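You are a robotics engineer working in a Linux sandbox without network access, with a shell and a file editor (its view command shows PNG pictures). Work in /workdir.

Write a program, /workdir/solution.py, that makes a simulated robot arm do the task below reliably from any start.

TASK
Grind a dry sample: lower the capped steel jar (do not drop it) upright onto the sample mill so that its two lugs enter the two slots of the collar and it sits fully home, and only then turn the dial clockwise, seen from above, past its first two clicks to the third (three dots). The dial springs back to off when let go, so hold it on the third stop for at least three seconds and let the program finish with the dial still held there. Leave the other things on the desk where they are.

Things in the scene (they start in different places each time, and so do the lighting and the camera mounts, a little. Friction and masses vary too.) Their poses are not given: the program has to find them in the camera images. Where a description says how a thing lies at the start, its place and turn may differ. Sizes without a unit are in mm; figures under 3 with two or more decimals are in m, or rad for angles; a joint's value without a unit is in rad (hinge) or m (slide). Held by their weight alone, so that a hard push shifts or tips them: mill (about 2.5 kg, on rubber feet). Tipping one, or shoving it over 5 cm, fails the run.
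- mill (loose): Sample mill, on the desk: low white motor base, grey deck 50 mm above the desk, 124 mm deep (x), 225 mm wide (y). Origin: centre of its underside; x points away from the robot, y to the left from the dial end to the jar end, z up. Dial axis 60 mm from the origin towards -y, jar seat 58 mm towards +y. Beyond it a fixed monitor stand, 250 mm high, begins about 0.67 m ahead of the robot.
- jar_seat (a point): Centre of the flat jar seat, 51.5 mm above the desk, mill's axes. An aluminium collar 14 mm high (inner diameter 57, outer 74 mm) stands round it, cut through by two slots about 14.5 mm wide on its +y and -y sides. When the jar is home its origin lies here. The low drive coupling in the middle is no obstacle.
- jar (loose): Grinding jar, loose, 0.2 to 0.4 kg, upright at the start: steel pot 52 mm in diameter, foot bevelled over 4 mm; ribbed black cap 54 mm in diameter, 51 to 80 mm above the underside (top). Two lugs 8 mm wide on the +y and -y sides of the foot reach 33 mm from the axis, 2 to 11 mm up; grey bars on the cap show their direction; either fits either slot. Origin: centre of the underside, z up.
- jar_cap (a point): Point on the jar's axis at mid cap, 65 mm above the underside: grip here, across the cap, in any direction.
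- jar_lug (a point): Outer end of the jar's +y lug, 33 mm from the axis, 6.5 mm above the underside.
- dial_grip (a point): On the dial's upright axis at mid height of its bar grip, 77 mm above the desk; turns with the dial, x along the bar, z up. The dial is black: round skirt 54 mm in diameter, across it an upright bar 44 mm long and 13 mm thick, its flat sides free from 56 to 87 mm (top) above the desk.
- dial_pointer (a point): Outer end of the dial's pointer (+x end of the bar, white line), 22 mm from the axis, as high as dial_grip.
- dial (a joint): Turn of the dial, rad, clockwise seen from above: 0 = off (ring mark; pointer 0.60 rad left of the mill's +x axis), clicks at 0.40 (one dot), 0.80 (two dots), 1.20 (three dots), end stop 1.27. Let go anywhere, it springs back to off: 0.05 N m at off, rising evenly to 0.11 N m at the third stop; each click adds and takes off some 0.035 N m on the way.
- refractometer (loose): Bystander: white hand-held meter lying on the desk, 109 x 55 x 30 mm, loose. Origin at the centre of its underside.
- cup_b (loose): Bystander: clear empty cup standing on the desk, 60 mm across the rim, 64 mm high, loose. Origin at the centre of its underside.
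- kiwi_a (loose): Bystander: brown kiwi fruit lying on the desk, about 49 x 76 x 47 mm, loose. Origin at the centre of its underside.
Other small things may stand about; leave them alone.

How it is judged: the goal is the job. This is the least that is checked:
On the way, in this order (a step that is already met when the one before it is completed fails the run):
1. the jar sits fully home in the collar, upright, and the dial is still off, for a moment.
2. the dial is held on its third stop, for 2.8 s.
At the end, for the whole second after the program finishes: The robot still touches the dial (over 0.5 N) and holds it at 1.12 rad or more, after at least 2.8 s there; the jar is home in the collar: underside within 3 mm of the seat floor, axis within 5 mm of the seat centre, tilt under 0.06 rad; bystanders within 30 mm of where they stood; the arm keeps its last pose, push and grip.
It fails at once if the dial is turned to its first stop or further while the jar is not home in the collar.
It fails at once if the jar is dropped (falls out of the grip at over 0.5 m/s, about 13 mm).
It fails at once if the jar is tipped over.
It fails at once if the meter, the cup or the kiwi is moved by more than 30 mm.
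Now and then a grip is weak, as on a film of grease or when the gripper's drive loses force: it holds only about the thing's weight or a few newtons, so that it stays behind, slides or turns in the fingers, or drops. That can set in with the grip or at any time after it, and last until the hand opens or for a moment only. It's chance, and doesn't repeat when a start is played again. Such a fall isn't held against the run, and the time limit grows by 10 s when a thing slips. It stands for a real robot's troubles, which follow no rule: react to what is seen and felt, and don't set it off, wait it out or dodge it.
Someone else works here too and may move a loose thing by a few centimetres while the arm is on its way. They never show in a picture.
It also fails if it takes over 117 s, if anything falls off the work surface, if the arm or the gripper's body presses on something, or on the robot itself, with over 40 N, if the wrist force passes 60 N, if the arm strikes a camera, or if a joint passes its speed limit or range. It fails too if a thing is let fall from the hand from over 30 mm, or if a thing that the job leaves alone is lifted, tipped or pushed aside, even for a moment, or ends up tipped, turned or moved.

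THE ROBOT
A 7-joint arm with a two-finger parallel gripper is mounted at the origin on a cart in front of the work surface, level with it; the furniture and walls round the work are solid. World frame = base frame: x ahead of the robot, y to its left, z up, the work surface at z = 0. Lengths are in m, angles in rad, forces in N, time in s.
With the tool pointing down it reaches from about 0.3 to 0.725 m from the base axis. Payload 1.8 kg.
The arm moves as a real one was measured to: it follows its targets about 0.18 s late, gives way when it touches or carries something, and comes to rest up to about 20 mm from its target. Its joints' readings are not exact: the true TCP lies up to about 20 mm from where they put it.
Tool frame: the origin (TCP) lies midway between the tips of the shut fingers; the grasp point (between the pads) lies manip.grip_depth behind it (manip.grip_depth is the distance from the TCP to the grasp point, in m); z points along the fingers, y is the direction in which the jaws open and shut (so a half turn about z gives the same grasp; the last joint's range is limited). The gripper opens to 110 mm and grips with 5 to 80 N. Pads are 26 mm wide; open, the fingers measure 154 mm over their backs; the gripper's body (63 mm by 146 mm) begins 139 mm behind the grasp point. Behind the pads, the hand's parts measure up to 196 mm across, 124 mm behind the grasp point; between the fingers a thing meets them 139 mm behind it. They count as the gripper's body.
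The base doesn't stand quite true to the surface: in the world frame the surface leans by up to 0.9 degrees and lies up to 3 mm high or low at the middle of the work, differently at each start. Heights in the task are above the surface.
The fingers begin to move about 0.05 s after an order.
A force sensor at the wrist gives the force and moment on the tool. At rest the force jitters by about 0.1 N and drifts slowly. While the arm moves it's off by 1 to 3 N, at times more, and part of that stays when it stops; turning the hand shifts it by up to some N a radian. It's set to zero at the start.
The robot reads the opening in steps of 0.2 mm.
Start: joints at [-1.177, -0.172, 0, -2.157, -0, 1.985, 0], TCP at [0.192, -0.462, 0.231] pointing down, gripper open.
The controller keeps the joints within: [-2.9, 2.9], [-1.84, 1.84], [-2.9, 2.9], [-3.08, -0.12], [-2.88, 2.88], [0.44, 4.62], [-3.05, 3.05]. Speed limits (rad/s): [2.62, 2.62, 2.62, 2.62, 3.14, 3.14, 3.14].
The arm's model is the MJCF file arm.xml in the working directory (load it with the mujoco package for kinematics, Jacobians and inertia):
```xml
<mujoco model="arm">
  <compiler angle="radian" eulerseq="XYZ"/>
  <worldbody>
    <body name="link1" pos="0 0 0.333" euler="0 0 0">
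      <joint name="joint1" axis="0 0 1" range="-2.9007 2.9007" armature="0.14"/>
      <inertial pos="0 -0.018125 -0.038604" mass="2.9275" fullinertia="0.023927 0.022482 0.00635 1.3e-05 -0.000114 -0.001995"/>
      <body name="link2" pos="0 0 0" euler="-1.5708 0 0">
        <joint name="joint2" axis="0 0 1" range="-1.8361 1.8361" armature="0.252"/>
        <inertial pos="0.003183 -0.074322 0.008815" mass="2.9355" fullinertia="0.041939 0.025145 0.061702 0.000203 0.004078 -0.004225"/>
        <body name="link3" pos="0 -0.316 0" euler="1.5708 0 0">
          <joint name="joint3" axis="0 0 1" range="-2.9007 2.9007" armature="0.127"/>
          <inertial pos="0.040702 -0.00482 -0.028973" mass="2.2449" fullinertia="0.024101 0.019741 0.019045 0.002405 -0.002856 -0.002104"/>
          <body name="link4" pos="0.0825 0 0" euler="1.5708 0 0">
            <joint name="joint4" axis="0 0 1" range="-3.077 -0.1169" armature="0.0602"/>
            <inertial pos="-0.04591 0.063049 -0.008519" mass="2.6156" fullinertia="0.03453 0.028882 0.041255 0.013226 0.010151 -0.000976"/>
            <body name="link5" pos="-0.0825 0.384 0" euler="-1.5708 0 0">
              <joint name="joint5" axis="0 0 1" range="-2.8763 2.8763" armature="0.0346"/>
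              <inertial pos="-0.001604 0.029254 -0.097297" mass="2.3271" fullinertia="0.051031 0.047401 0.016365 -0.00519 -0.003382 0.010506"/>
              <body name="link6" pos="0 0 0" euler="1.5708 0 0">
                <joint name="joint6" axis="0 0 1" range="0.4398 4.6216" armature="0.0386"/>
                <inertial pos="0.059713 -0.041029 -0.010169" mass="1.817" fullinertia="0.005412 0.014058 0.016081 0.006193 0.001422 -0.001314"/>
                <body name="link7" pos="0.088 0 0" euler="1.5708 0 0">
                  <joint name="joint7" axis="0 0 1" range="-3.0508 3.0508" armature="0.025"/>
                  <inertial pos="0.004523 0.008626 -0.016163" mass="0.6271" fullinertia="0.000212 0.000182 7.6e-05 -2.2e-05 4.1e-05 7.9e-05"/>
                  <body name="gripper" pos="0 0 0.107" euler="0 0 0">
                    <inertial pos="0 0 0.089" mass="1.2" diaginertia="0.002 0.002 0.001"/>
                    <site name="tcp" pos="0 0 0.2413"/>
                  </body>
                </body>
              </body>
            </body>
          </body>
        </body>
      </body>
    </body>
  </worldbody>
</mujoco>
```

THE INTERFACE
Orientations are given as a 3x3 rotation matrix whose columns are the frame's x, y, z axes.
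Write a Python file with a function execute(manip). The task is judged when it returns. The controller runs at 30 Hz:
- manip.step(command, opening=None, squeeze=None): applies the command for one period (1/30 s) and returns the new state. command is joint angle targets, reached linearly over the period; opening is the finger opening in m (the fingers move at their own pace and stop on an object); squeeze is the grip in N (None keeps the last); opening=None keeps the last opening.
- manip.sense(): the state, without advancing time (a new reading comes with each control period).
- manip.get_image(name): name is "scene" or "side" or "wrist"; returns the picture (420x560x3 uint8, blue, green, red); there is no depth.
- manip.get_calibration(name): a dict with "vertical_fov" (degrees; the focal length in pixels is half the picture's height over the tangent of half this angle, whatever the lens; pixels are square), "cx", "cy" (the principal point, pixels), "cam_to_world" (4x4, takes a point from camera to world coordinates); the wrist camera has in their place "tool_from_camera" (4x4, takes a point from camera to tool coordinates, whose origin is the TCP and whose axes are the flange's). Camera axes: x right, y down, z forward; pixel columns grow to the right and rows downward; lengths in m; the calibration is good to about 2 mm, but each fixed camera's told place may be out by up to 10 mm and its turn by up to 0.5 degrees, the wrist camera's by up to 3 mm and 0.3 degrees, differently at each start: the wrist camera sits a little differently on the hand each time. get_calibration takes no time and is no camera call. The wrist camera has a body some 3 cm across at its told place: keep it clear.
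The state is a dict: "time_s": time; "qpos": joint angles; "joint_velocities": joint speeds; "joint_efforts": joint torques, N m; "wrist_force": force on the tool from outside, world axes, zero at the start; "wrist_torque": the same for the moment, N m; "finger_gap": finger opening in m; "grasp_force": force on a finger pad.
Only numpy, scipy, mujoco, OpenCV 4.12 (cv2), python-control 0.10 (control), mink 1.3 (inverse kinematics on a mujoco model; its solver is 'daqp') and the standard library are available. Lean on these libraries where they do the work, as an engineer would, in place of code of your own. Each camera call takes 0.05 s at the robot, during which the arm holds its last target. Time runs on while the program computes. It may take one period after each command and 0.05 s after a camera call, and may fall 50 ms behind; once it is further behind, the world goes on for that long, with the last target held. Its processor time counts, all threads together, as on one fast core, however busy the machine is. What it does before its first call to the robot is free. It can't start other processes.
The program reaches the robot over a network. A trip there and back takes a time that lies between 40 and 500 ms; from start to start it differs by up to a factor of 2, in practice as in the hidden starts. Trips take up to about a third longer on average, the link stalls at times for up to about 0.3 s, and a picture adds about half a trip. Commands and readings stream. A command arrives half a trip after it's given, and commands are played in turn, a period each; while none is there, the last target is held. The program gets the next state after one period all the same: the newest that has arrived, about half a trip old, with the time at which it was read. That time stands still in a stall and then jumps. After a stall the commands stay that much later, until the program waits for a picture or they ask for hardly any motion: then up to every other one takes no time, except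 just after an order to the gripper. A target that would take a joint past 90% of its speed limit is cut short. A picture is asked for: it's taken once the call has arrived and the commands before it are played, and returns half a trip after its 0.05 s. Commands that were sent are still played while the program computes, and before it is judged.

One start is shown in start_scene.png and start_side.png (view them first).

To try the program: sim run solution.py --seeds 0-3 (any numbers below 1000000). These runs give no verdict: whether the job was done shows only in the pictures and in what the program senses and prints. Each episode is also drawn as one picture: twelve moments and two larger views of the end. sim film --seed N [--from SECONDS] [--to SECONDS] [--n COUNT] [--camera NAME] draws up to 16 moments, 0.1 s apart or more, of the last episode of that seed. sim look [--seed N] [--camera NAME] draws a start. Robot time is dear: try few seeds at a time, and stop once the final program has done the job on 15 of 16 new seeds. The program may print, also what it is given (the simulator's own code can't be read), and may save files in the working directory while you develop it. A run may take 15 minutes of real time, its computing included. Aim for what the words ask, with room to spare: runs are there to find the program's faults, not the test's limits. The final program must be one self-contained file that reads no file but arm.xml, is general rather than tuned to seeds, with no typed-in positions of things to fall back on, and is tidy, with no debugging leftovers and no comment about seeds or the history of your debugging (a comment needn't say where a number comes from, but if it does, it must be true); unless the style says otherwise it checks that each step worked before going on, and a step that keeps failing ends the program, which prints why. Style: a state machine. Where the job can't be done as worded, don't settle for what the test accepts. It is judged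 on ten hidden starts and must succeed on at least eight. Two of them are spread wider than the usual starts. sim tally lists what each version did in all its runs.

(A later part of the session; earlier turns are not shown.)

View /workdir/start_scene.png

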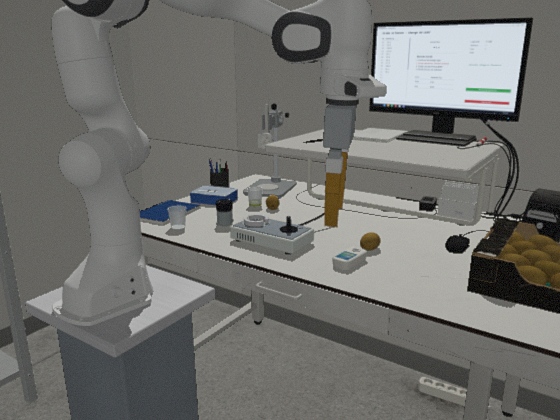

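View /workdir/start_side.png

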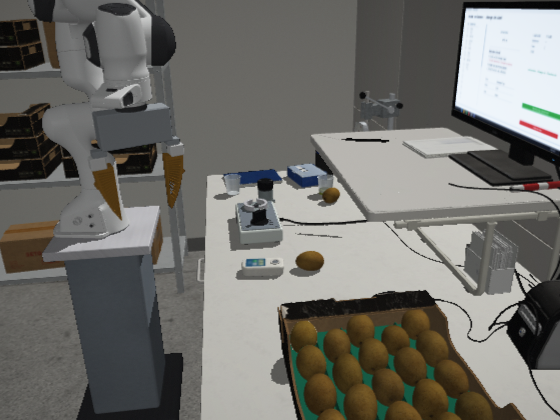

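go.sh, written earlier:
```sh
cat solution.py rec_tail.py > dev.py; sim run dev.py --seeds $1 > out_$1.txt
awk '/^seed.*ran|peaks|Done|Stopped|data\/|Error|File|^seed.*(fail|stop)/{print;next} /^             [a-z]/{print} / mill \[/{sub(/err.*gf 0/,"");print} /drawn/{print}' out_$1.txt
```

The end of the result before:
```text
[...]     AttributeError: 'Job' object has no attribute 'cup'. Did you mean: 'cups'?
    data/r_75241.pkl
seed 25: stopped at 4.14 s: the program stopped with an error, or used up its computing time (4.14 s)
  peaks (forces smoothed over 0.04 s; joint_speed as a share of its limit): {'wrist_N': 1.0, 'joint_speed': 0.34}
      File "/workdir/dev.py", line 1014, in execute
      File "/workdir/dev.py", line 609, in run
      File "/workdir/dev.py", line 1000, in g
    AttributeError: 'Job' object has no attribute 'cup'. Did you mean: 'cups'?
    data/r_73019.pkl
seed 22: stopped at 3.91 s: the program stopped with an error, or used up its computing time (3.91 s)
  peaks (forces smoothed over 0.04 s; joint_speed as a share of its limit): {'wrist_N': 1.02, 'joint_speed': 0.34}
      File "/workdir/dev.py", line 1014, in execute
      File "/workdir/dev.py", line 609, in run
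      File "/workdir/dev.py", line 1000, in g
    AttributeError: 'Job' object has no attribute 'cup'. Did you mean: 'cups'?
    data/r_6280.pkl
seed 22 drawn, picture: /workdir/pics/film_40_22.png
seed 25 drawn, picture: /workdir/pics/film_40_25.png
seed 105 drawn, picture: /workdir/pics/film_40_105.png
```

```bash
cd /workdir; sed -i 's/cup {self.cup if self.cup is None else self.cup\*1000}/cups {np.ravel(self.cups)*1000}/' rec_tail.py; sh go.sh 105,25,22; grep -A1 -E "align_jar|release_jar|grip_jar" out_105,25,22.txt | grep inhand | cut -c14-150; python show.py 75241
```

View /workdir/m.png

```text
seed 105: ran (49.55 s, 1.6 s of it while the program computed)
  peaks (forces smoothed over 0.04 s; joint_speed as a share of its limit): {'wrist_N': 39.24, 'joint_speed': 0.56}; upsets: ['jar was moved 29 mm at 6.2 s']
                  jar [650.8 150.7  -0. ] -0.76   mill [537.5 -69.8   2.6] 0.01 cups []
             the jar has moved
    Done: the jar is home and the dial is held at 1.21 rad.
    data/r_75241.pkl
seed 25: ran (46.43 s, 1.32 s of it while the program computed)
  peaks (forces smoothed over 0.04 s; joint_speed as a share of its limit): {'wrist_N': 5.73, 'joint_speed': 0.49}
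                  jar [608.6 207.4  -1.5] 1.00   mill [ 426.3 -160.4    2.7] -0.06 cups [420.6 165.4]
    Done: the jar is home and the dial is held at 1.20 rad.
    data/r_73019.pkl
seed 22: ran (44.94 s, 1.57 s of it while the program computed)
  peaks (forces smoothed over 0.04 s; joint_speed as a share of its limit): {'wrist_N': 5.95, 'joint_speed': 0.48}
                  jar [513.  243.9  -2.9] 1.15   mill [ 466.2 -212.5    0.5] 0.07 cups [589.  207.9]
    Done: the jar is home and the dial is held at 1.20 rad.
    data/r_6280.pkl
seed 22 drawn, picture: /workdir/pics/film_43_22.png
seed 25 drawn, picture: /workdir/pics/film_43_25.png
seed 105 drawn, picture: /workdir/pics/film_43_105.png
     jar [672.8 168.2  -1. ] -0.76 inhand [-18.6   0.4  43.7] err [-0.7  0.5  1. ] yaw 0.00 F [-0.6 -0.1 -0.4] gap 50.7 gf 50
     jar-seat [ 0.4 -0.1 24. ] -0.002 inhand [-18.1   3.5  42.7] err [ 0.4 -0.1 -0.7] yaw -2.37 F [ 0.5 -0.4 -3. ] gap 50.7 gf 50
     jar-seat [ 0.2  0.4 -2.2] 0.001 inhand [-18.1   3.5  42.7] err [-1.1 -0.1  0.1] yaw -2.37 F [ 0.5 -0.3 -0.3] gap 79.9 gf 0
     jar [608.  206.5  -2.9] 1.00 inhand [ 0.1  0.6 47. ] err [-0.6  0.3  1. ] yaw -0.00 F [-0.3 -0.2  0.7] gap 50.7 gf 50
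     jar-seat [-0.2 -0.3 24.4] 0.000 inhand [ 0.1 -0.7 46.8] err [ 0.  -0.3  0.5] yaw -1.06 F [-0.  -0.  -2.2] gap 50.7 gf 50
     jar-seat [ 2.1 -0.  -1.9] -0.002 inhand [ 0.1 -0.7 46.8] err [-0.2  0.  -0. ] yaw -1.06 F [-0.1 -0.2  0.3] gap 79.9 gf 0
     jar [512.9 244.7  -4.9] 1.15 inhand [ 0.2 -0.  46.4] err [-0.3 -0.1  0.9] yaw -0.00 F [-0.  -0.1  0.3] gap 50.7 gf 50
     jar-seat [ 0.3 -0.2 24.5] -0.002 inhand [ 0.   1.8 46.4] err [ 0.4 -0.1  0.4] yaw -1.07 F [ 0.  -0.1 -2.4] gap 50.7 gf 50
     jar-seat [ 2.  -0.6 -1.1] 0.002 inhand [ 0.   1.8 46.4] err [-0.2  0.1 -0. ] yaw -1.07 F [-0.2 -0.2  0.3] gap 79.9 gf 0
```

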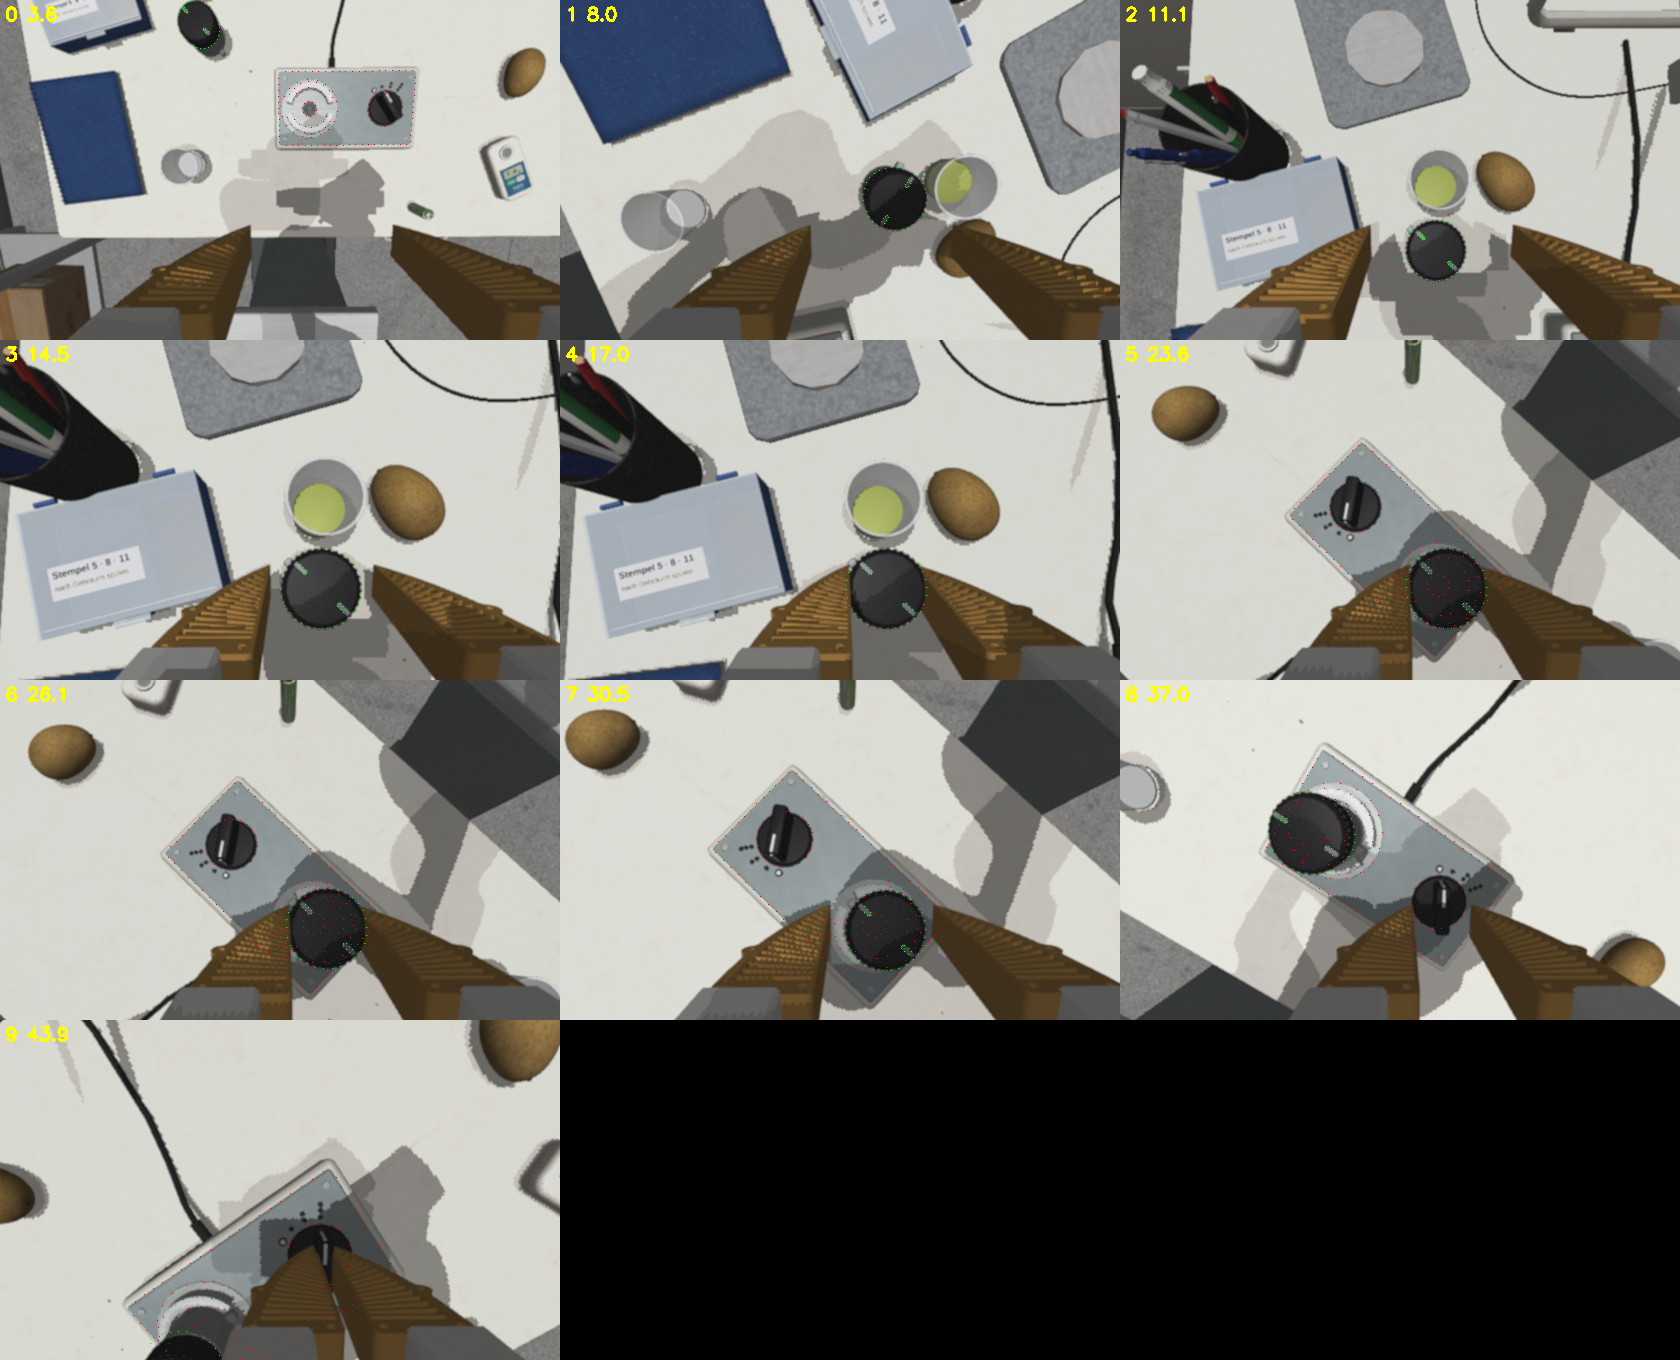

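View /workdir/p.png

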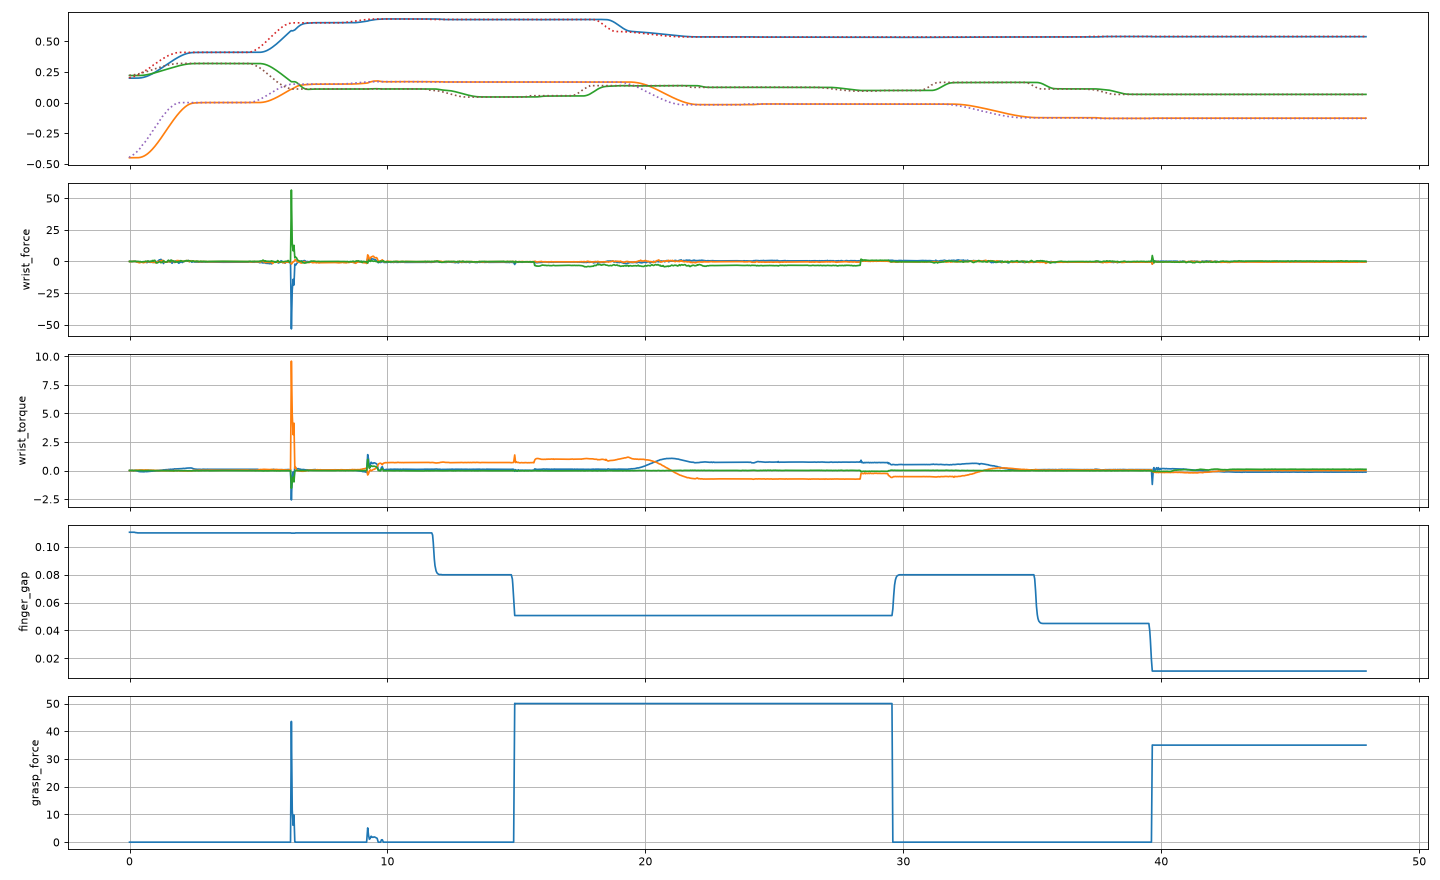

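```bash
cd /workdir; export OMP_NUM_THREADS=1 OPENBLAS_NUM_THREADS=1; python - <<'E'
s=open('solution.py').read()
def rep(a,b):
    global s
    assert s.count(a)==1,(s.count(a),a);s=s.replace(a,b)
def span(a,b,new):
    global s
    s=s[:s.index(a)]+new+s[s.index(b):]
rep('''def stand_overlap(''','''def blend(start, goal, shares):
    """Tool poses at the given shares of the straight way between two others."""
    flip = [1, -1, -1]
    first, last = (np.r_[frame[:3, 3], Rotation.from_matrix(frame[:3, :3] * flip).as_euler("ZYX")]
                   for frame in (start, goal))
    for share in shares:
        between = first + share * (last - first)
        frame = pose(between[:3])
        frame[:3, :3] = Rotation.from_euler("ZYX", between[3:]).as_matrix() * flip
        yield frame


def stand_overlap(''')
span('        def coordinates(frame):','            self.aim(frame)','''        distance, angle = mismatch(self.target, goal)
        angle = max(angle, abs(hand_yaw(goal) - hand_yaw(self.target)))
        duration = max(distance / speed, angle / turn_rate, 3 * np.sqrt(distance), 0.2)
        u = np.linspace(0, 1, int(duration * RATE) + 1)[1:]
        for frame in blend(self.target, goal, u * u * (3 - 2 * u)):
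''')
span('    def carry_to','    def lower_onto_grasp','''    def travel(self, goal, opening, abort=lambda: False):
        """Move to `goal`, drawing back towards the base if the straight way grazes the stand."""
        start, hand = self.arm.target, self.hand_points(opening)
        stops = [goal]
        overlaps = [stand_overlap(tool, hand) for tool in blend(start, goal, np.linspace(0, 1, 25))]
        if max(overlaps) > max(overlaps[0], overlaps[-1]):
            stops[:0] = [pose((min(TURNING_X - end[0, 3], 0), 0, 0)) @ end for end in (start, goal)]
        return all(self.arm.move(stop, abort=abort) for stop in stops)

''')
rep('''        if not self.carry_to(at_height(self.place_pose(), lifted[2, 3])):''','''        over_seat = at_height(self.place_pose(), lifted[2, 3])
        if not self.travel(over_seat, CAP_DIAMETER, abort=self.hand_is_empty):''')
rep('self.carry_to(at_height(self.grasp, TRAVEL_HEIGHT))','self.travel(at_height(self.grasp, TRAVEL_HEIGHT), CAP_DIAMETER, self.hand_is_empty)')
rep('self.arm.move(hand_pose(viewpoint, 0.0), speed=0.25)','self.travel(hand_pose(viewpoint, 0.0), FULL_OPENING)')
rep('self.arm.move(raised(planned, 0.065))','self.travel(raised(planned, 0.065), FULL_OPENING)')
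rep('''            arm.move(at_height(planned, TRAVEL_HEIGHT))
        arm.grip(DIAL_OPENING)
''','''            arm.grip(DIAL_OPENING)
            self.travel(at_height(planned, TRAVEL_HEIGHT), DIAL_OPENING)
''')
rep('''                         *slab(0.015, 0.022 + opening / 2, 0.07),
''','''                         *slab(0.02, 0.022 + opening / 2, 0.07),
                         *slab(0.02, 0.022 + opening / 2, 0.02),
''')
rep('''# Room kept free for the fixed monitor stand (world x, y, z), and the wrist's easy reach.
STAND_FRONT, STAND_LEFT_END, STAND_TOP = 0.650, 0.095, 0.265
WRIST_REACH = 0.68
''','''# Room kept free for the fixed monitor stand (world x, y, z).
STAND_FRONT, STAND_LEFT_END, STAND_TOP = 0.645, 0.110, 0.265
TURNING_X = STAND_FRONT - 0.10  # up to here the hand can turn freely
WRIST_REACH = 0.68              # beyond this the hand leans rather than stretch the arm
''')
open('solution.py','w').write(s)
E
awk 'length>100' solution.py; python - <<'E'
from solution import *
import pickle
np.set_printoptions(precision=3,suppress=True)
log,ims,cal,*_=pickle.load(open('data/r_75241.pkl','rb'))
class Mn: sense=lambda s:log[0][1];get_calibration=lambda s,n:cal;grip_depth=.0189
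J=Job(Mn());h=J.hand_points(.11)
for l in log:
    s=l[1]
    if s['time_s']<11 and s['grasp_force']>.5:
        J.arm.state=s;T=J.arm.tool;print(s['time_s'],T[:3,3],round(hand_yaw(T),2),s['wrist_force'],'overlap',round(stand_overlap(T,h),4))
E
```

```text
6.275 [0.587 0.109 0.17 ] 1.0 [-53.283  -2.128  56.436] overlap 0.0179
6.3083 [0.585 0.112 0.171] 1.01 [-22.731  -1.313  14.431] overlap 0.0177
6.3417 [0.587 0.115 0.171] 1.04 [-14.121  -0.358   8.389] overlap 0.0159
6.375 [0.59  0.12  0.171] 1.07 [-18.656  -0.157  12.767] overlap 0.014
9.2333 [0.666 0.16  0.11 ] 0.78 [ 2.203  5.232 -1.35 ] overlap 0.0459
9.2667 [0.668 0.163 0.111] 0.74 [2.092 4.164 0.793] overlap 0.0455
9.3 [0.67  0.166 0.112] 0.7 [0.503 1.321 0.785] overlap 0.0449
9.3333 [0.671 0.169 0.112] 0.65 [0.966 2.377 0.008] overlap 0.0448
9.3667 [0.672 0.171 0.112] 0.61 [2.404 3.581 0.429] overlap 0.0448
9.4 [0.674 0.172 0.113] 0.57 [1.985 3.749 0.567] overlap 0.0423
9.4333 [0.675 0.174 0.113] 0.52 [1.95  4.155 0.273] overlap 0.0375
9.4667 [0.676 0.175 0.113] 0.48 [1.761 4.043 0.08 ] overlap 0.0349
9.5 [0.677 0.176 0.113] 0.44 [1.364 2.918 0.359] overlap 0.0353
9.5417 [0.678 0.176 0.113] 0.38 [1.379 2.959 0.013] overlap 0.0358
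9.5667 [0.679 0.177 0.113] 0.35 [ 0.426  3.106 -0.01 ] overlap 0.0361
9.6 [0.68  0.177 0.113] 0.31 [ 0.167  2.532 -0.245] overlap 0.0326
9.7667 [0.681 0.171 0.111] 0.14 [-0.442  0.762  0.196] overlap 0.0314
9.8 [0.682 0.171 0.111] 0.11 [0.038 1.32  0.148] overlap 0.0286
```

```bash
cd /workdir; export OMP_NUM_THREADS=1 OPENBLAS_NUM_THREADS=1; sed -i 's/0.645, 0.110, 0.265/0.640, 0.105, 0.265/' solution.py
cat > t_mc.py <<'E'
from solution import *
import pickle
np.set_printoptions(precision=3,suppress=True,linewidth=150)
log,ims,cal,*_=pickle.load(open('data/r_75241.pkl','rb'))
class Mn: sense=lambda s:log[0][1];get_calibration=lambda s,n:cal;grip_depth=.0189
J=Job(Mn());r=np.random.default_rng(0);R=[];q0=J.arm.planned.q.copy()
def tick():
    q=J.arm.planned.q.copy();W[0]=max(W[0],stand_overlap(J.arm.target,H));W[1]=max(W[1],(abs(q-Q[0])*30/[2.62,2.62,2.62,2.62,3.14,3.14,3.14]).max());Q[0]=q
    W[2]=max(W[2],*mismatch(J.arm.planned.get_transform_frame_to_world('tcp','site').as_matrix(),J.arm.target))
J.arm.tick=tick
for k in range(150):
    J.mill=pose((r.uniform(.39,.6),r.uniform(-.26,.02),0),r.uniform(-.4,.4));J.jar=pose((r.uniform(.36,.68),r.uniform(.07,.28),0),r.uniform(-1.6,1.6))
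    if mill_distance(J.mill,J.jar[:3,3])<.045:continue
    J.arm.planned.update(q0);J.arm.target=J.arm.tool;Q=[q0];W=[0,0,0];H=J.hand_points(.11);J.travel(hand_pose(VIEWPOINTS[0],0),.11)
    J.plan_jar_grasp();J.travel(raised(J.grasp,.065),.11);H=J.hand_points(.08);J.arm.move(J.grasp);J.jar_in_hand=relative(J.grasp,J.jar);H=J.hand_points(.054);J.arm.move(raised(J.grasp,.09));w0=W[0];W[0]=0
    J.travel(at_height(J.place_pose(),.136),.054);J.arm.move(J.place_pose());H=J.hand_points(.08);J.rise(.165);w1=W[0];W[0]=0;H=J.hand_points(.045);d=J.dial_pose();J.travel(at_height(d,.165),.045);J.arm.move(d);H=J.hand_points(.013);J.arm.rest=lambda a:True;J.turn_hand(1.2)
    R.append([*J.jar[:2,3],*J.mill[:2,3],yaw_of(J.mill),w0,w1,*W])
R=np.array(R);print(len(R),R.max(0));print(R[np.argsort(-R[:,5:8].max(1))[:8]])
E
python t_mc.py; sh go.sh 105; (cat solution.py rec_tail.py; echo 'LEANS=(0.3,)') > devf.py; sim run devf.py --seeds 31 | cut -c1-150
```

```text
139 [0.678 0.277 0.599 0.018 0.4   0.02  0.02  0.022 0.788 0.   ]
[[ 0.662  0.238  0.591 -0.059  0.33   0.     0.     0.022  0.647  0.   ]
 [ 0.658  0.094  0.477 -0.054  0.169  0.02   0.02   0.     0.65   0.   ]
 [ 0.644  0.203  0.597 -0.026  0.223  0.     0.     0.016  0.688  0.   ]
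 [ 0.379  0.15   0.588 -0.224  0.292  0.     0.     0.016  0.636  0.   ]
 [ 0.512  0.097  0.594 -0.24   0.225  0.     0.     0.014  0.646  0.   ]
 [ 0.647  0.106  0.531 -0.101  0.103  0.009  0.009  0.     0.702  0.   ]
 [ 0.585  0.132  0.582 -0.127  0.291  0.     0.     0.009  0.627  0.   ]
 [ 0.519  0.181  0.589 -0.131  0.206  0.     0.     0.007  0.651  0.   ]]
seed 105: ran (57.43 s, 1.7 s of it while the program computed)
  peaks (forces smoothed over 0.04 s; joint_speed as a share of its limit): {'wrist_N': 5.16, 'joint_speed': 0.56}; upsets: ['jar was moved 29 mm at 6.7 s']
                  jar [650.9 150.8  -0.2] -0.76   mill [537.5 -69.8   2.7] 0.01 cups []
             the jar has moved
             the jar has moved
    Done: the jar is home and the dial is held at 1.20 rad.
    data/r_65622.pkl
seed 105 drawn, picture: /workdir/pics/film_44_105.png
seed 31: ran (50.42 s, 1.72 s of it while the program computed)
  peaks (forces smoothed over 0.04 s; joint_speed as a share of its limit): {'wrist_N': 5.61, 'joint_speed': 0.7}; upsets: ['jar was moved 18 mm at 6.
  printed:
      0.0 s  survey
                  jar [628.8  91.7   0.1] 0.49  err [ 0.1  0.4 -0.8] yaw 0.00 F [-0.3 -0.1  0.1] gap 110.0 gf 0 mill [ 476.4 -247.6    2. ] -0.01 cups
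      4.3 s  approach_jar
             the jar has moved
                  jar [627.7 111.2  -0.1] 0.49  err [-0.8 -0.2  0.2] yaw -0.00 F [-0.3  0.1 -0.2] gap 110.0 gf 0
      8.9 s  approach_jar
                  jar [627.7 111.1   0.6] 0.49  err [-0.4 -0.2  0.2] yaw -0.00 F [-0.5 -0.2 -0.3] gap 110.0 gf 0
     11.3 s  straddle_jar
                  jar [627.9 111.3   1.3] 0.49  err [-0.6  0.1  0.6] yaw -0.00 F [-0.5  0.1  0.1] gap 79.9 gf 0
     14.9 s  grip_jar
                  jar [627.9 111.3   1.3] 0.49 inhand [-18.6   0.2  43.5] err [-0.4  0.4  0.9] yaw 0.00 F [-0.3 -0.3 -0.5] gap 50.7 gf 50
     15.7 s  lift_jar
                  jar [628.  107.6  11.1] 0.49 inhand [-17.8   3.3  42.4] err [-0.5 -0.2 -1.7] yaw -0.00 F [-0.7 -0.2 -3.1] gap 50.7 gf 50
     17.8 s  carry_jar
     20.4 s  align_jar
                  jar-seat [ 0.3  0.3 24.3] -0.000 inhand [-17.4   3.1  41.9] err [-0.   0.3 -0.1] yaw -0.50 F [-0.4  0.  -3.1] gap 50.7 gf 50
     26.5 s  insert_jar
                  jar-seat [ 0.3  0.3 24.3] -0.000 inhand [-17.4   3.1  41.9] err [ 1.9 -0.5  5.1] yaw -0.50 F [-1.3  0.   0.1] gap 50.7 gf 50
     29.5 s  release_jar
                  jar-seat [ 2.1 -0.5 -2.3] 0.003 inhand [-17.4   3.1  41.9] err [0.  0.  0.4] yaw -0.50 F [-0.4 -0.1 -0.2] gap 79.9 gf 0
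     31.4 s  approach_dial
                  jar-seat [ 2.   0.1 -1.1] 0.001  err [-0.1  1.5  0.4] yaw 0.58 F [-0.8 -0.2 -0.2] gap 45.0 gf 0
     36.2 s  grip_dial
                  jar-seat [ 2.   0.1 -1.1] 0.001  err [-1.   3.  -0.1] yaw 0.59 F [-1.6  0.1 -0. ] gap 10.9 gf 35
     40.3 s  turn_dial
                  jar-seat [ 5.5  0.1 -1.2] 0.000  err [-0.8  1.8 -0. ] yaw -0.63 F [-1.6  2.2  2. ] gap 10.9 gf 35
     44.7 s  hold_dial
    Done: the jar is home and the dial is held at 1.21 rad.
                  jar-seat [ 5.5  0.1 -1.2] 0.000  err [-0.8  1.8 -0. ] yaw -0.63 F [-1.8  2.1  1.9] gap 10.9 gf 35
    data/r_45596.pkl
seed 31 drawn, picture: /workdir/pics/film_45_31.png
1 run
```

```bash
cd /workdir; sed -i 's/def move(self, goal, speed=0.2, turn_rate=0.9/def move(self, goal, speed=0.16, turn_rate=0.8/' solution.py; python - <<'E'
import ast,re
s=open('solution.py').read();t=ast.parse(s)
names={n.name for n in ast.walk(t) if isinstance(n,(ast.FunctionDef,ast.ClassDef))}|{n.id for n in ast.walk(t) if isinstance(n,ast.Name)}|{a.asname or a.name for n in ast.walk(t) if isinstance(n,(ast.Import,ast.ImportFrom)) for a in n.names}
print('used once:',[n for n in names if len(re.findall(r'\b'+n+r'\b',s))<2])
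E
sim run solution.py --seeds 200-207 > f1.txt; grep -vE '^ +[0-9.]+ s  ' f1.txt | grep -v printed
```

```text
used once: ['execute', 'Exception', 'zip']
seed 200: ran (43.61 s, 1.07 s of it while the program computed)
  peaks (forces smoothed over 0.04 s; joint_speed as a share of its limit): {'wrist_N': 4.83, 'joint_speed': 0.47}
    Done: the jar is home and the dial is held at 1.21 rad.
seed 201: ran (45.12 s, 1.72 s of it while the program computed)
  peaks (forces smoothed over 0.04 s; joint_speed as a share of its limit): {'wrist_N': 4.66, 'joint_speed': 0.44}
    Done: the jar is home and the dial is held at 1.20 rad.
seed 202: ran (43.58 s, 1.12 s of it while the program computed)
  peaks (forces smoothed over 0.04 s; joint_speed as a share of its limit): {'wrist_N': 5.82, 'joint_speed': 0.44}
    Done: the jar is home and the dial is held at 1.20 rad.
seed 203: ran (45.54 s, 1.2 s of it while the program computed)
  peaks (forces smoothed over 0.04 s; joint_speed as a share of its limit): {'wrist_N': 4.93, 'joint_speed': 0.44}; upsets: ['jar was moved 23 mm at 6.7 s']
             the jar has moved
    Done: the jar is home and the dial is held at 1.20 rad.
seed 204: ran (44.07 s, 1.14 s of it while the program computed)
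  peaks (forces smoothed over 0.04 s; joint_speed as a share of its limit): {'wrist_N': 3.92, 'joint_speed': 0.4}
             the jar has moved
    Done: the jar is home and the dial is held at 1.20 rad.
seed 205: ran (46.92 s, 1.77 s of it while the program computed)
  peaks (forces smoothed over 0.04 s; joint_speed as a share of its limit): {'wrist_N': 5.4, 'joint_speed': 0.43}; upsets: ['jar was moved 21 mm at 7.9 s']
             the jar has moved
    Done: the jar is home and the dial is held at 1.20 rad.
seed 206: ran (44.23 s, 0.88 s of it while the program computed)
  peaks (forces smoothed over 0.04 s; joint_speed as a share of its limit): {'wrist_N': 4.56, 'joint_speed': 0.44}; upsets: ['jar was moved 22 mm at 6.9 s']
             the jar has moved
    Done: the jar is home and the dial is held at 1.21 rad.
seed 207: ran (41.85 s, 0.99 s of it while the program computed)
  peaks (forces smoothed over 0.04 s; joint_speed as a share of its limit): {'wrist_N': 6.29, 'joint_speed': 0.48}; upsets: ['jar was moved 16 mm at 6.2 s']
             the jar has moved
    Done: the jar is home and the dial is held at 1.21 rad.
seed 200 drawn, picture: /workdir/pics/film_53_200.png
seed 201 drawn, picture: /workdir/pics/film_53_201.png
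seed 202 drawn, picture: /workdir/pics/film_53_202.png
seed 203 drawn, picture: /workdir/pics/film_53_203.png
seed 204 drawn, picture: /workdir/pics/film_53_204.png
seed 205 drawn, picture: /workdir/pics/film_53_205.png
seed 206 drawn, picture: /workdir/pics/film_53_206.png
seed 207 drawn, picture: /workdir/pics/film_53_207.png
8 run
```

```bash
cd /workdir; sim run solution.py --seeds 208-215 > f2.txt; grep -vE '^ +[0-9.]+ s  ' f2.txt | grep -vE 'printed|drawn'; python - <<'E'
import cv2,glob,numpy as np
W=[];S=[]
for s in range(200,216):
    im=cv2.imread(sorted(glob.glob(f'pics/film_*_{s}.png'))[-1])
    for L,c in((W,im[755:1085,90:520].copy()),(S,cv2.resize(im[820:1018,770:1028],(430,330),interpolation=cv2.INTER_CUBIC))):
        cv2.putText(c,str(s),(5,20),0,.7,(0,0,255),2);L.append(c)
for n,L in(('m.png',W),('m2.png',S)):cv2.imwrite(n,np.vstack([np.hstack(L[i:i+4]) for i in range(0,16,4)]))
E
sim tally solution.py
```

View /workdir/m.png

View /workdir/m2.png

```text
seed 208: ran (46.06 s, 1.42 s of it while the program computed)
  peaks (forces smoothed over 0.04 s; joint_speed as a share of its limit): {'wrist_N': 4.6, 'joint_speed': 0.44}
    Done: the jar is home and the dial is held at 1.21 rad.
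seed 209: ran (111.49 s, 8.57 s of it while the program computed)
  peaks (forces smoothed over 0.04 s; joint_speed as a share of its limit): {'wrist_N': 3.82, 'joint_speed': 0.47}
             the jar no longer sits in the collar
             the jar no longer sits in the collar
             the jar no longer sits in the collar
             the jar no longer sits in the collar
             the jar no longer sits in the collar
             the jar no longer sits in the collar
             the jar no longer sits in the collar
             the jar no longer sits in the collar
    Stopped: 'survey' keeps failing: the jar no longer sits in the collar
seed 210: ran (49.93 s, 1.48 s of it while the program computed)
  peaks (forces smoothed over 0.04 s; joint_speed as a share of its limit): {'wrist_N': 6.4, 'joint_speed': 0.43}; upsets: ['jar was moved 23 mm at 7.5 s']
             the jar has moved
    Done: the jar is home and the dial is held at 1.20 rad.
seed 211: ran (44.06 s, 1.14 s of it while the program computed)
  peaks (forces smoothed over 0.04 s; joint_speed as a share of its limit): {'wrist_N': 4.34, 'joint_speed': 0.46}; upsets: ['jar was moved 22 mm at 7.2 s']
             the jar has moved
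    Done: the jar is home and the dial is held at 1.21 rad.
seed 212: ran (44.42 s, 1.28 s of it while the program computed)
  peaks (forces smoothed over 0.04 s; joint_speed as a share of its limit): {'wrist_N': 6.45, 'joint_speed': 0.45}
    Done: the jar is home and the dial is held at 1.20 rad.
seed 213: ran (43.79 s, 1.47 s of it while the program computed)
  peaks (forces smoothed over 0.04 s; joint_speed as a share of its limit): {'wrist_N': 5.58, 'joint_speed': 0.43}
    Done: the jar is home and the dial is held at 1.20 rad.
seed 214: ran (51.83 s, 2.19 s of it while the program computed)
  peaks (forces smoothed over 0.04 s; joint_speed as a share of its limit): {'wrist_N': 4.28, 'joint_speed': 0.74}; upsets: ['jar was moved 24 mm at 10.3 s']
             the jar has moved
    Done: the jar is home and the dial is held at 1.20 rad.
seed 215: ran (47.33 s, 1.11 s of it while the program computed)
  peaks (forces smoothed over 0.04 s; joint_speed as a share of its limit): {'wrist_N': 2.94, 'joint_speed': 0.45}; upsets: ['jar was moved 25 mm at 7.0 s']
             the jar has moved
    Done: the jar is home and the dial is held at 1.20 rad.
8 run
versions 1-6: 22 runs
version 7, devf.py: 1 runs, on seeds 22; peak wrist force 8 N, highest fall 0 mm, largest shift of a thing to be left alone 0 mm
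version 8, devf.py: 1 runs, on seeds 30; peak wrist force 4 N, highest fall 61 mm, largest shift of a thing to be left alone 0 mm
version 9, devf.py: 1 runs, on seeds 31; peak wrist force 5 N, highest fall 0 mm, largest shift of a thing to be left alone 0 mm
version 10, devf.py: 1 runs, on seeds 32; peak wrist force 4 N, highest fall 7 mm, largest shift of a thing to be left alone 0 mm
version 11, devf.py: 1 runs, on seeds 30; peak wrist force 4 N, highest fall 19 mm, largest shift of a thing to be left alone 0 mm
version 12, solution.py: 8 runs, on seeds 100-107; peak wrist force 7 N, highest fall 0 mm, largest shift of a thing to be left alone 0 mm
version 13, devf.py: 2 runs, on seeds 105,107; peak wrist force 4 N, highest fall 0 mm, largest shift of a thing to be left alone 0 mm
version 14, dev.py: 3 runs, on seeds 22,25,105; peak wrist force 1 N, highest fall 0 mm, largest shift of a thing to be left alone 0 mm
version 15, dev.py: 3 runs, on seeds 22,25,105; peak wrist force 39 N, highest fall 0 mm, largest shift of a thing to be left alone 0 mm
version 16, dev.py: 1 runs, on seeds 105; peak wrist force 5 N, highest fall 0 mm, largest shift of a thing to be left alone 0 mm
version 17, devf.py: 1 runs, on seeds 31; peak wrist force 6 N, highest fall 0 mm, largest shift of a thing to be left alone 0 mm
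version 18, solution.py as it stands: 16 runs, on seeds 200-215; peak wrist force 6 N, highest fall 0 mm, largest shift of a thing to be left alone 0 mm
```

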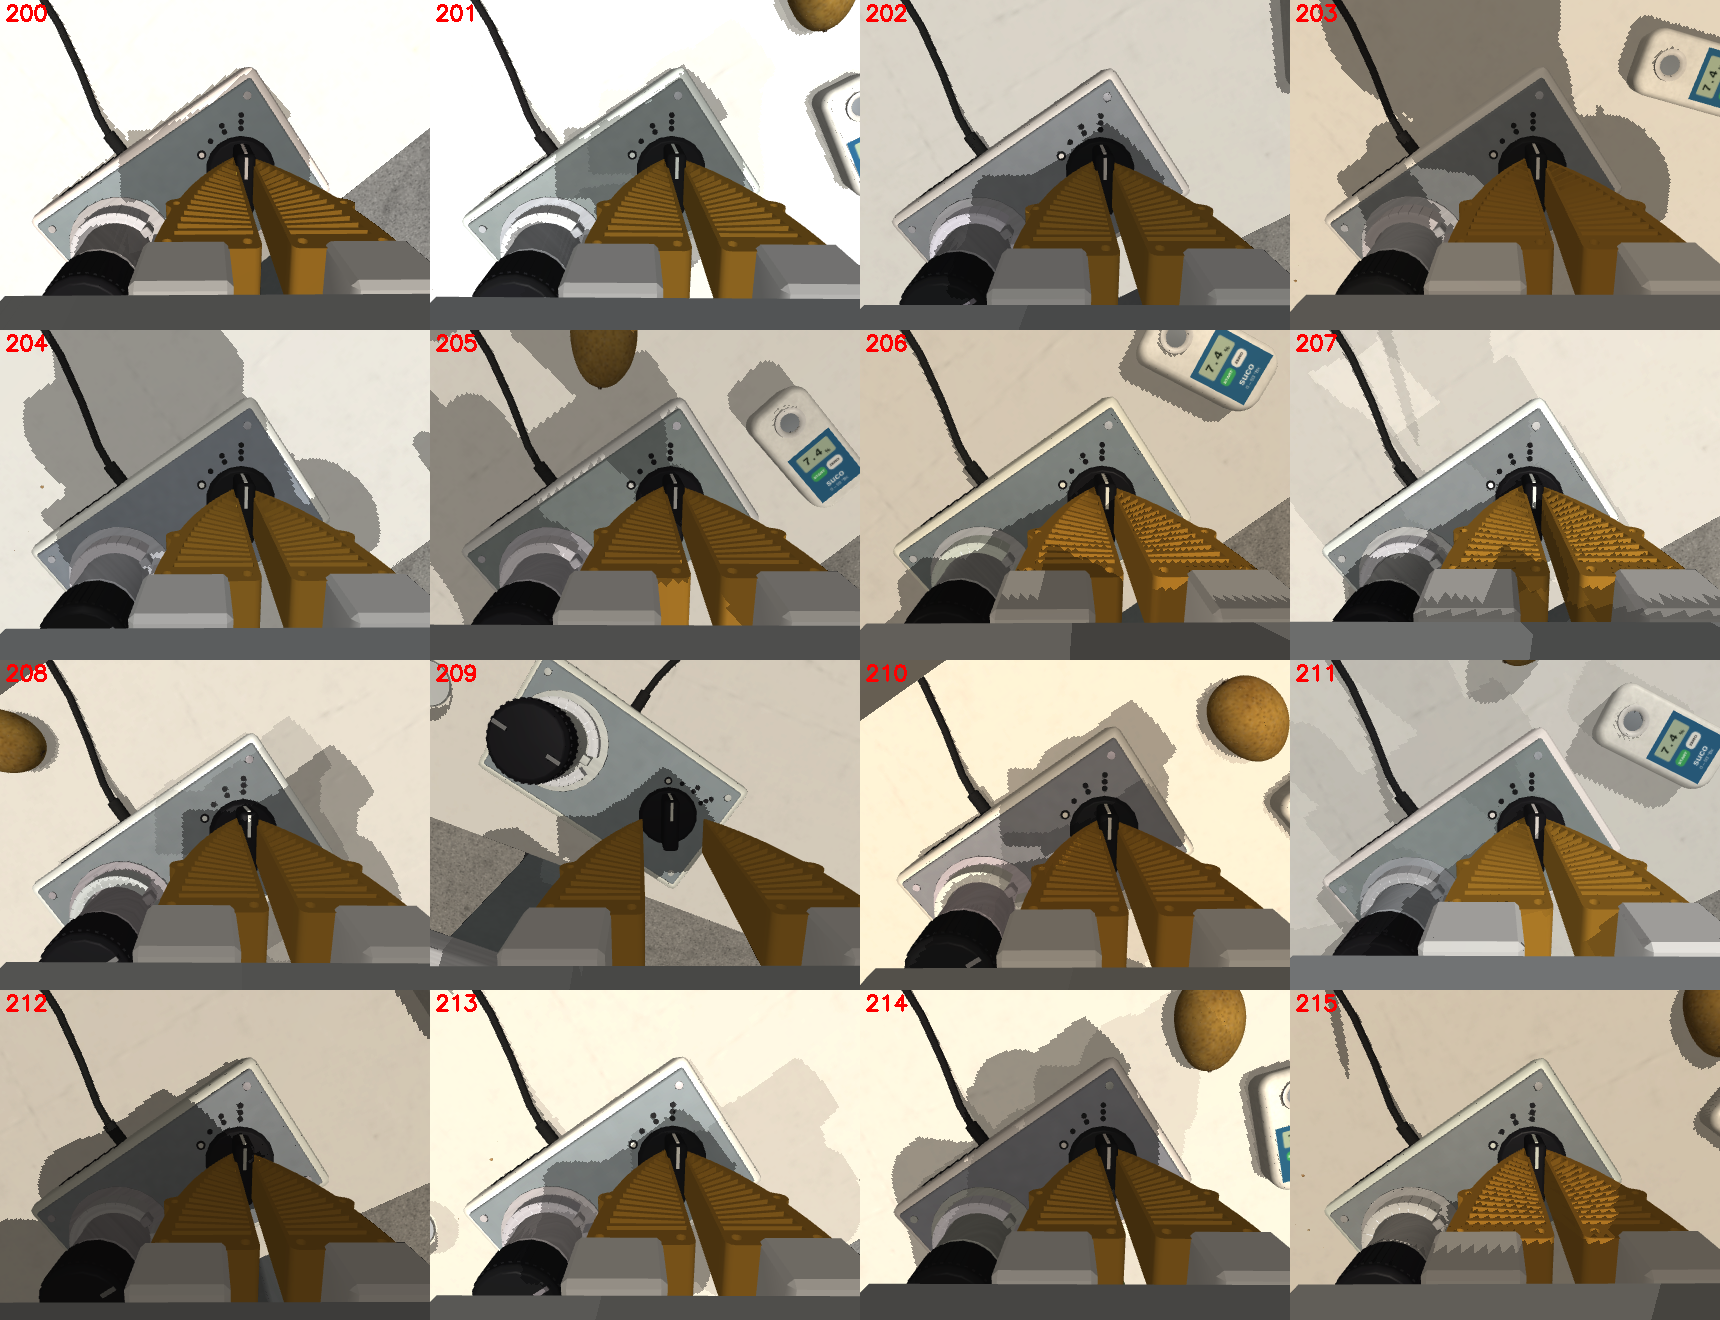

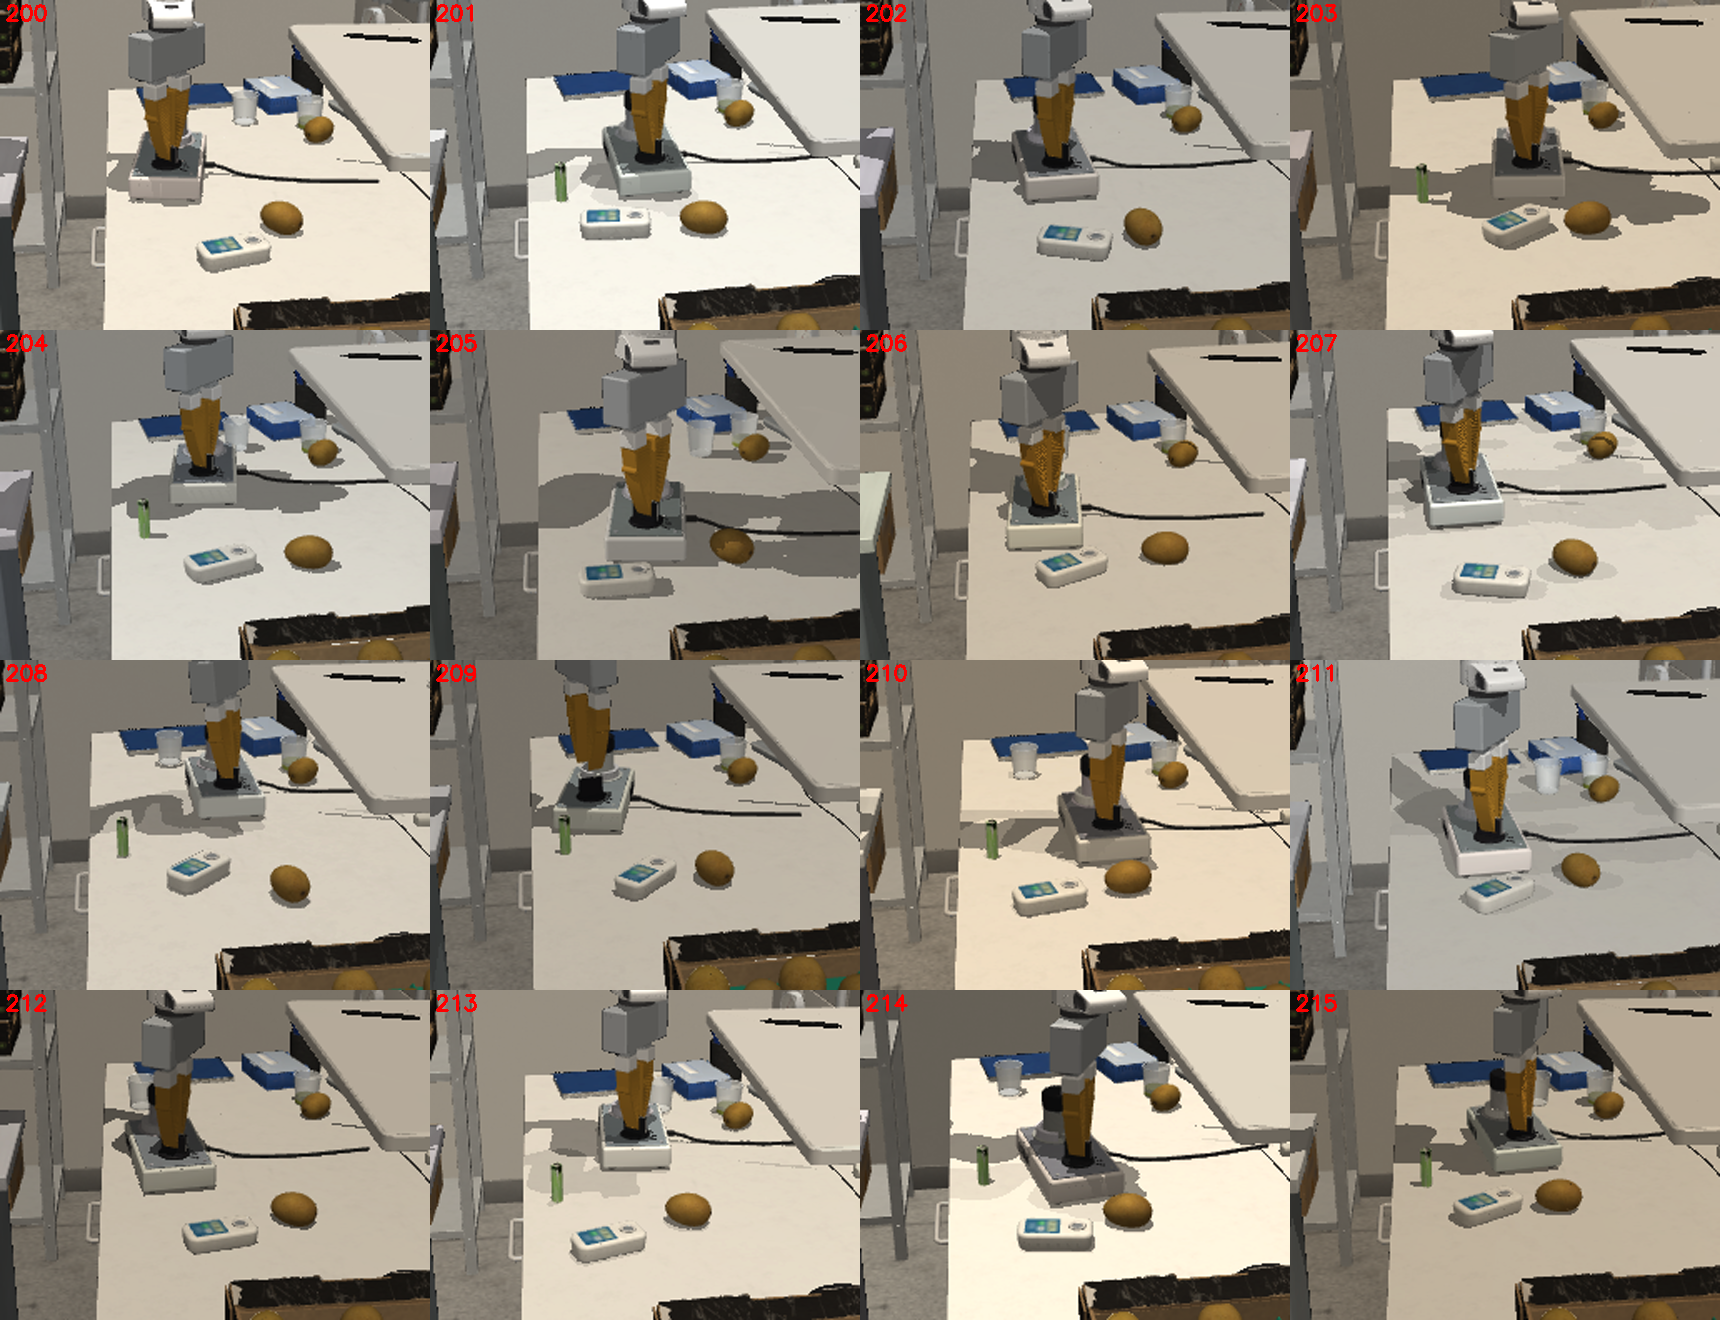

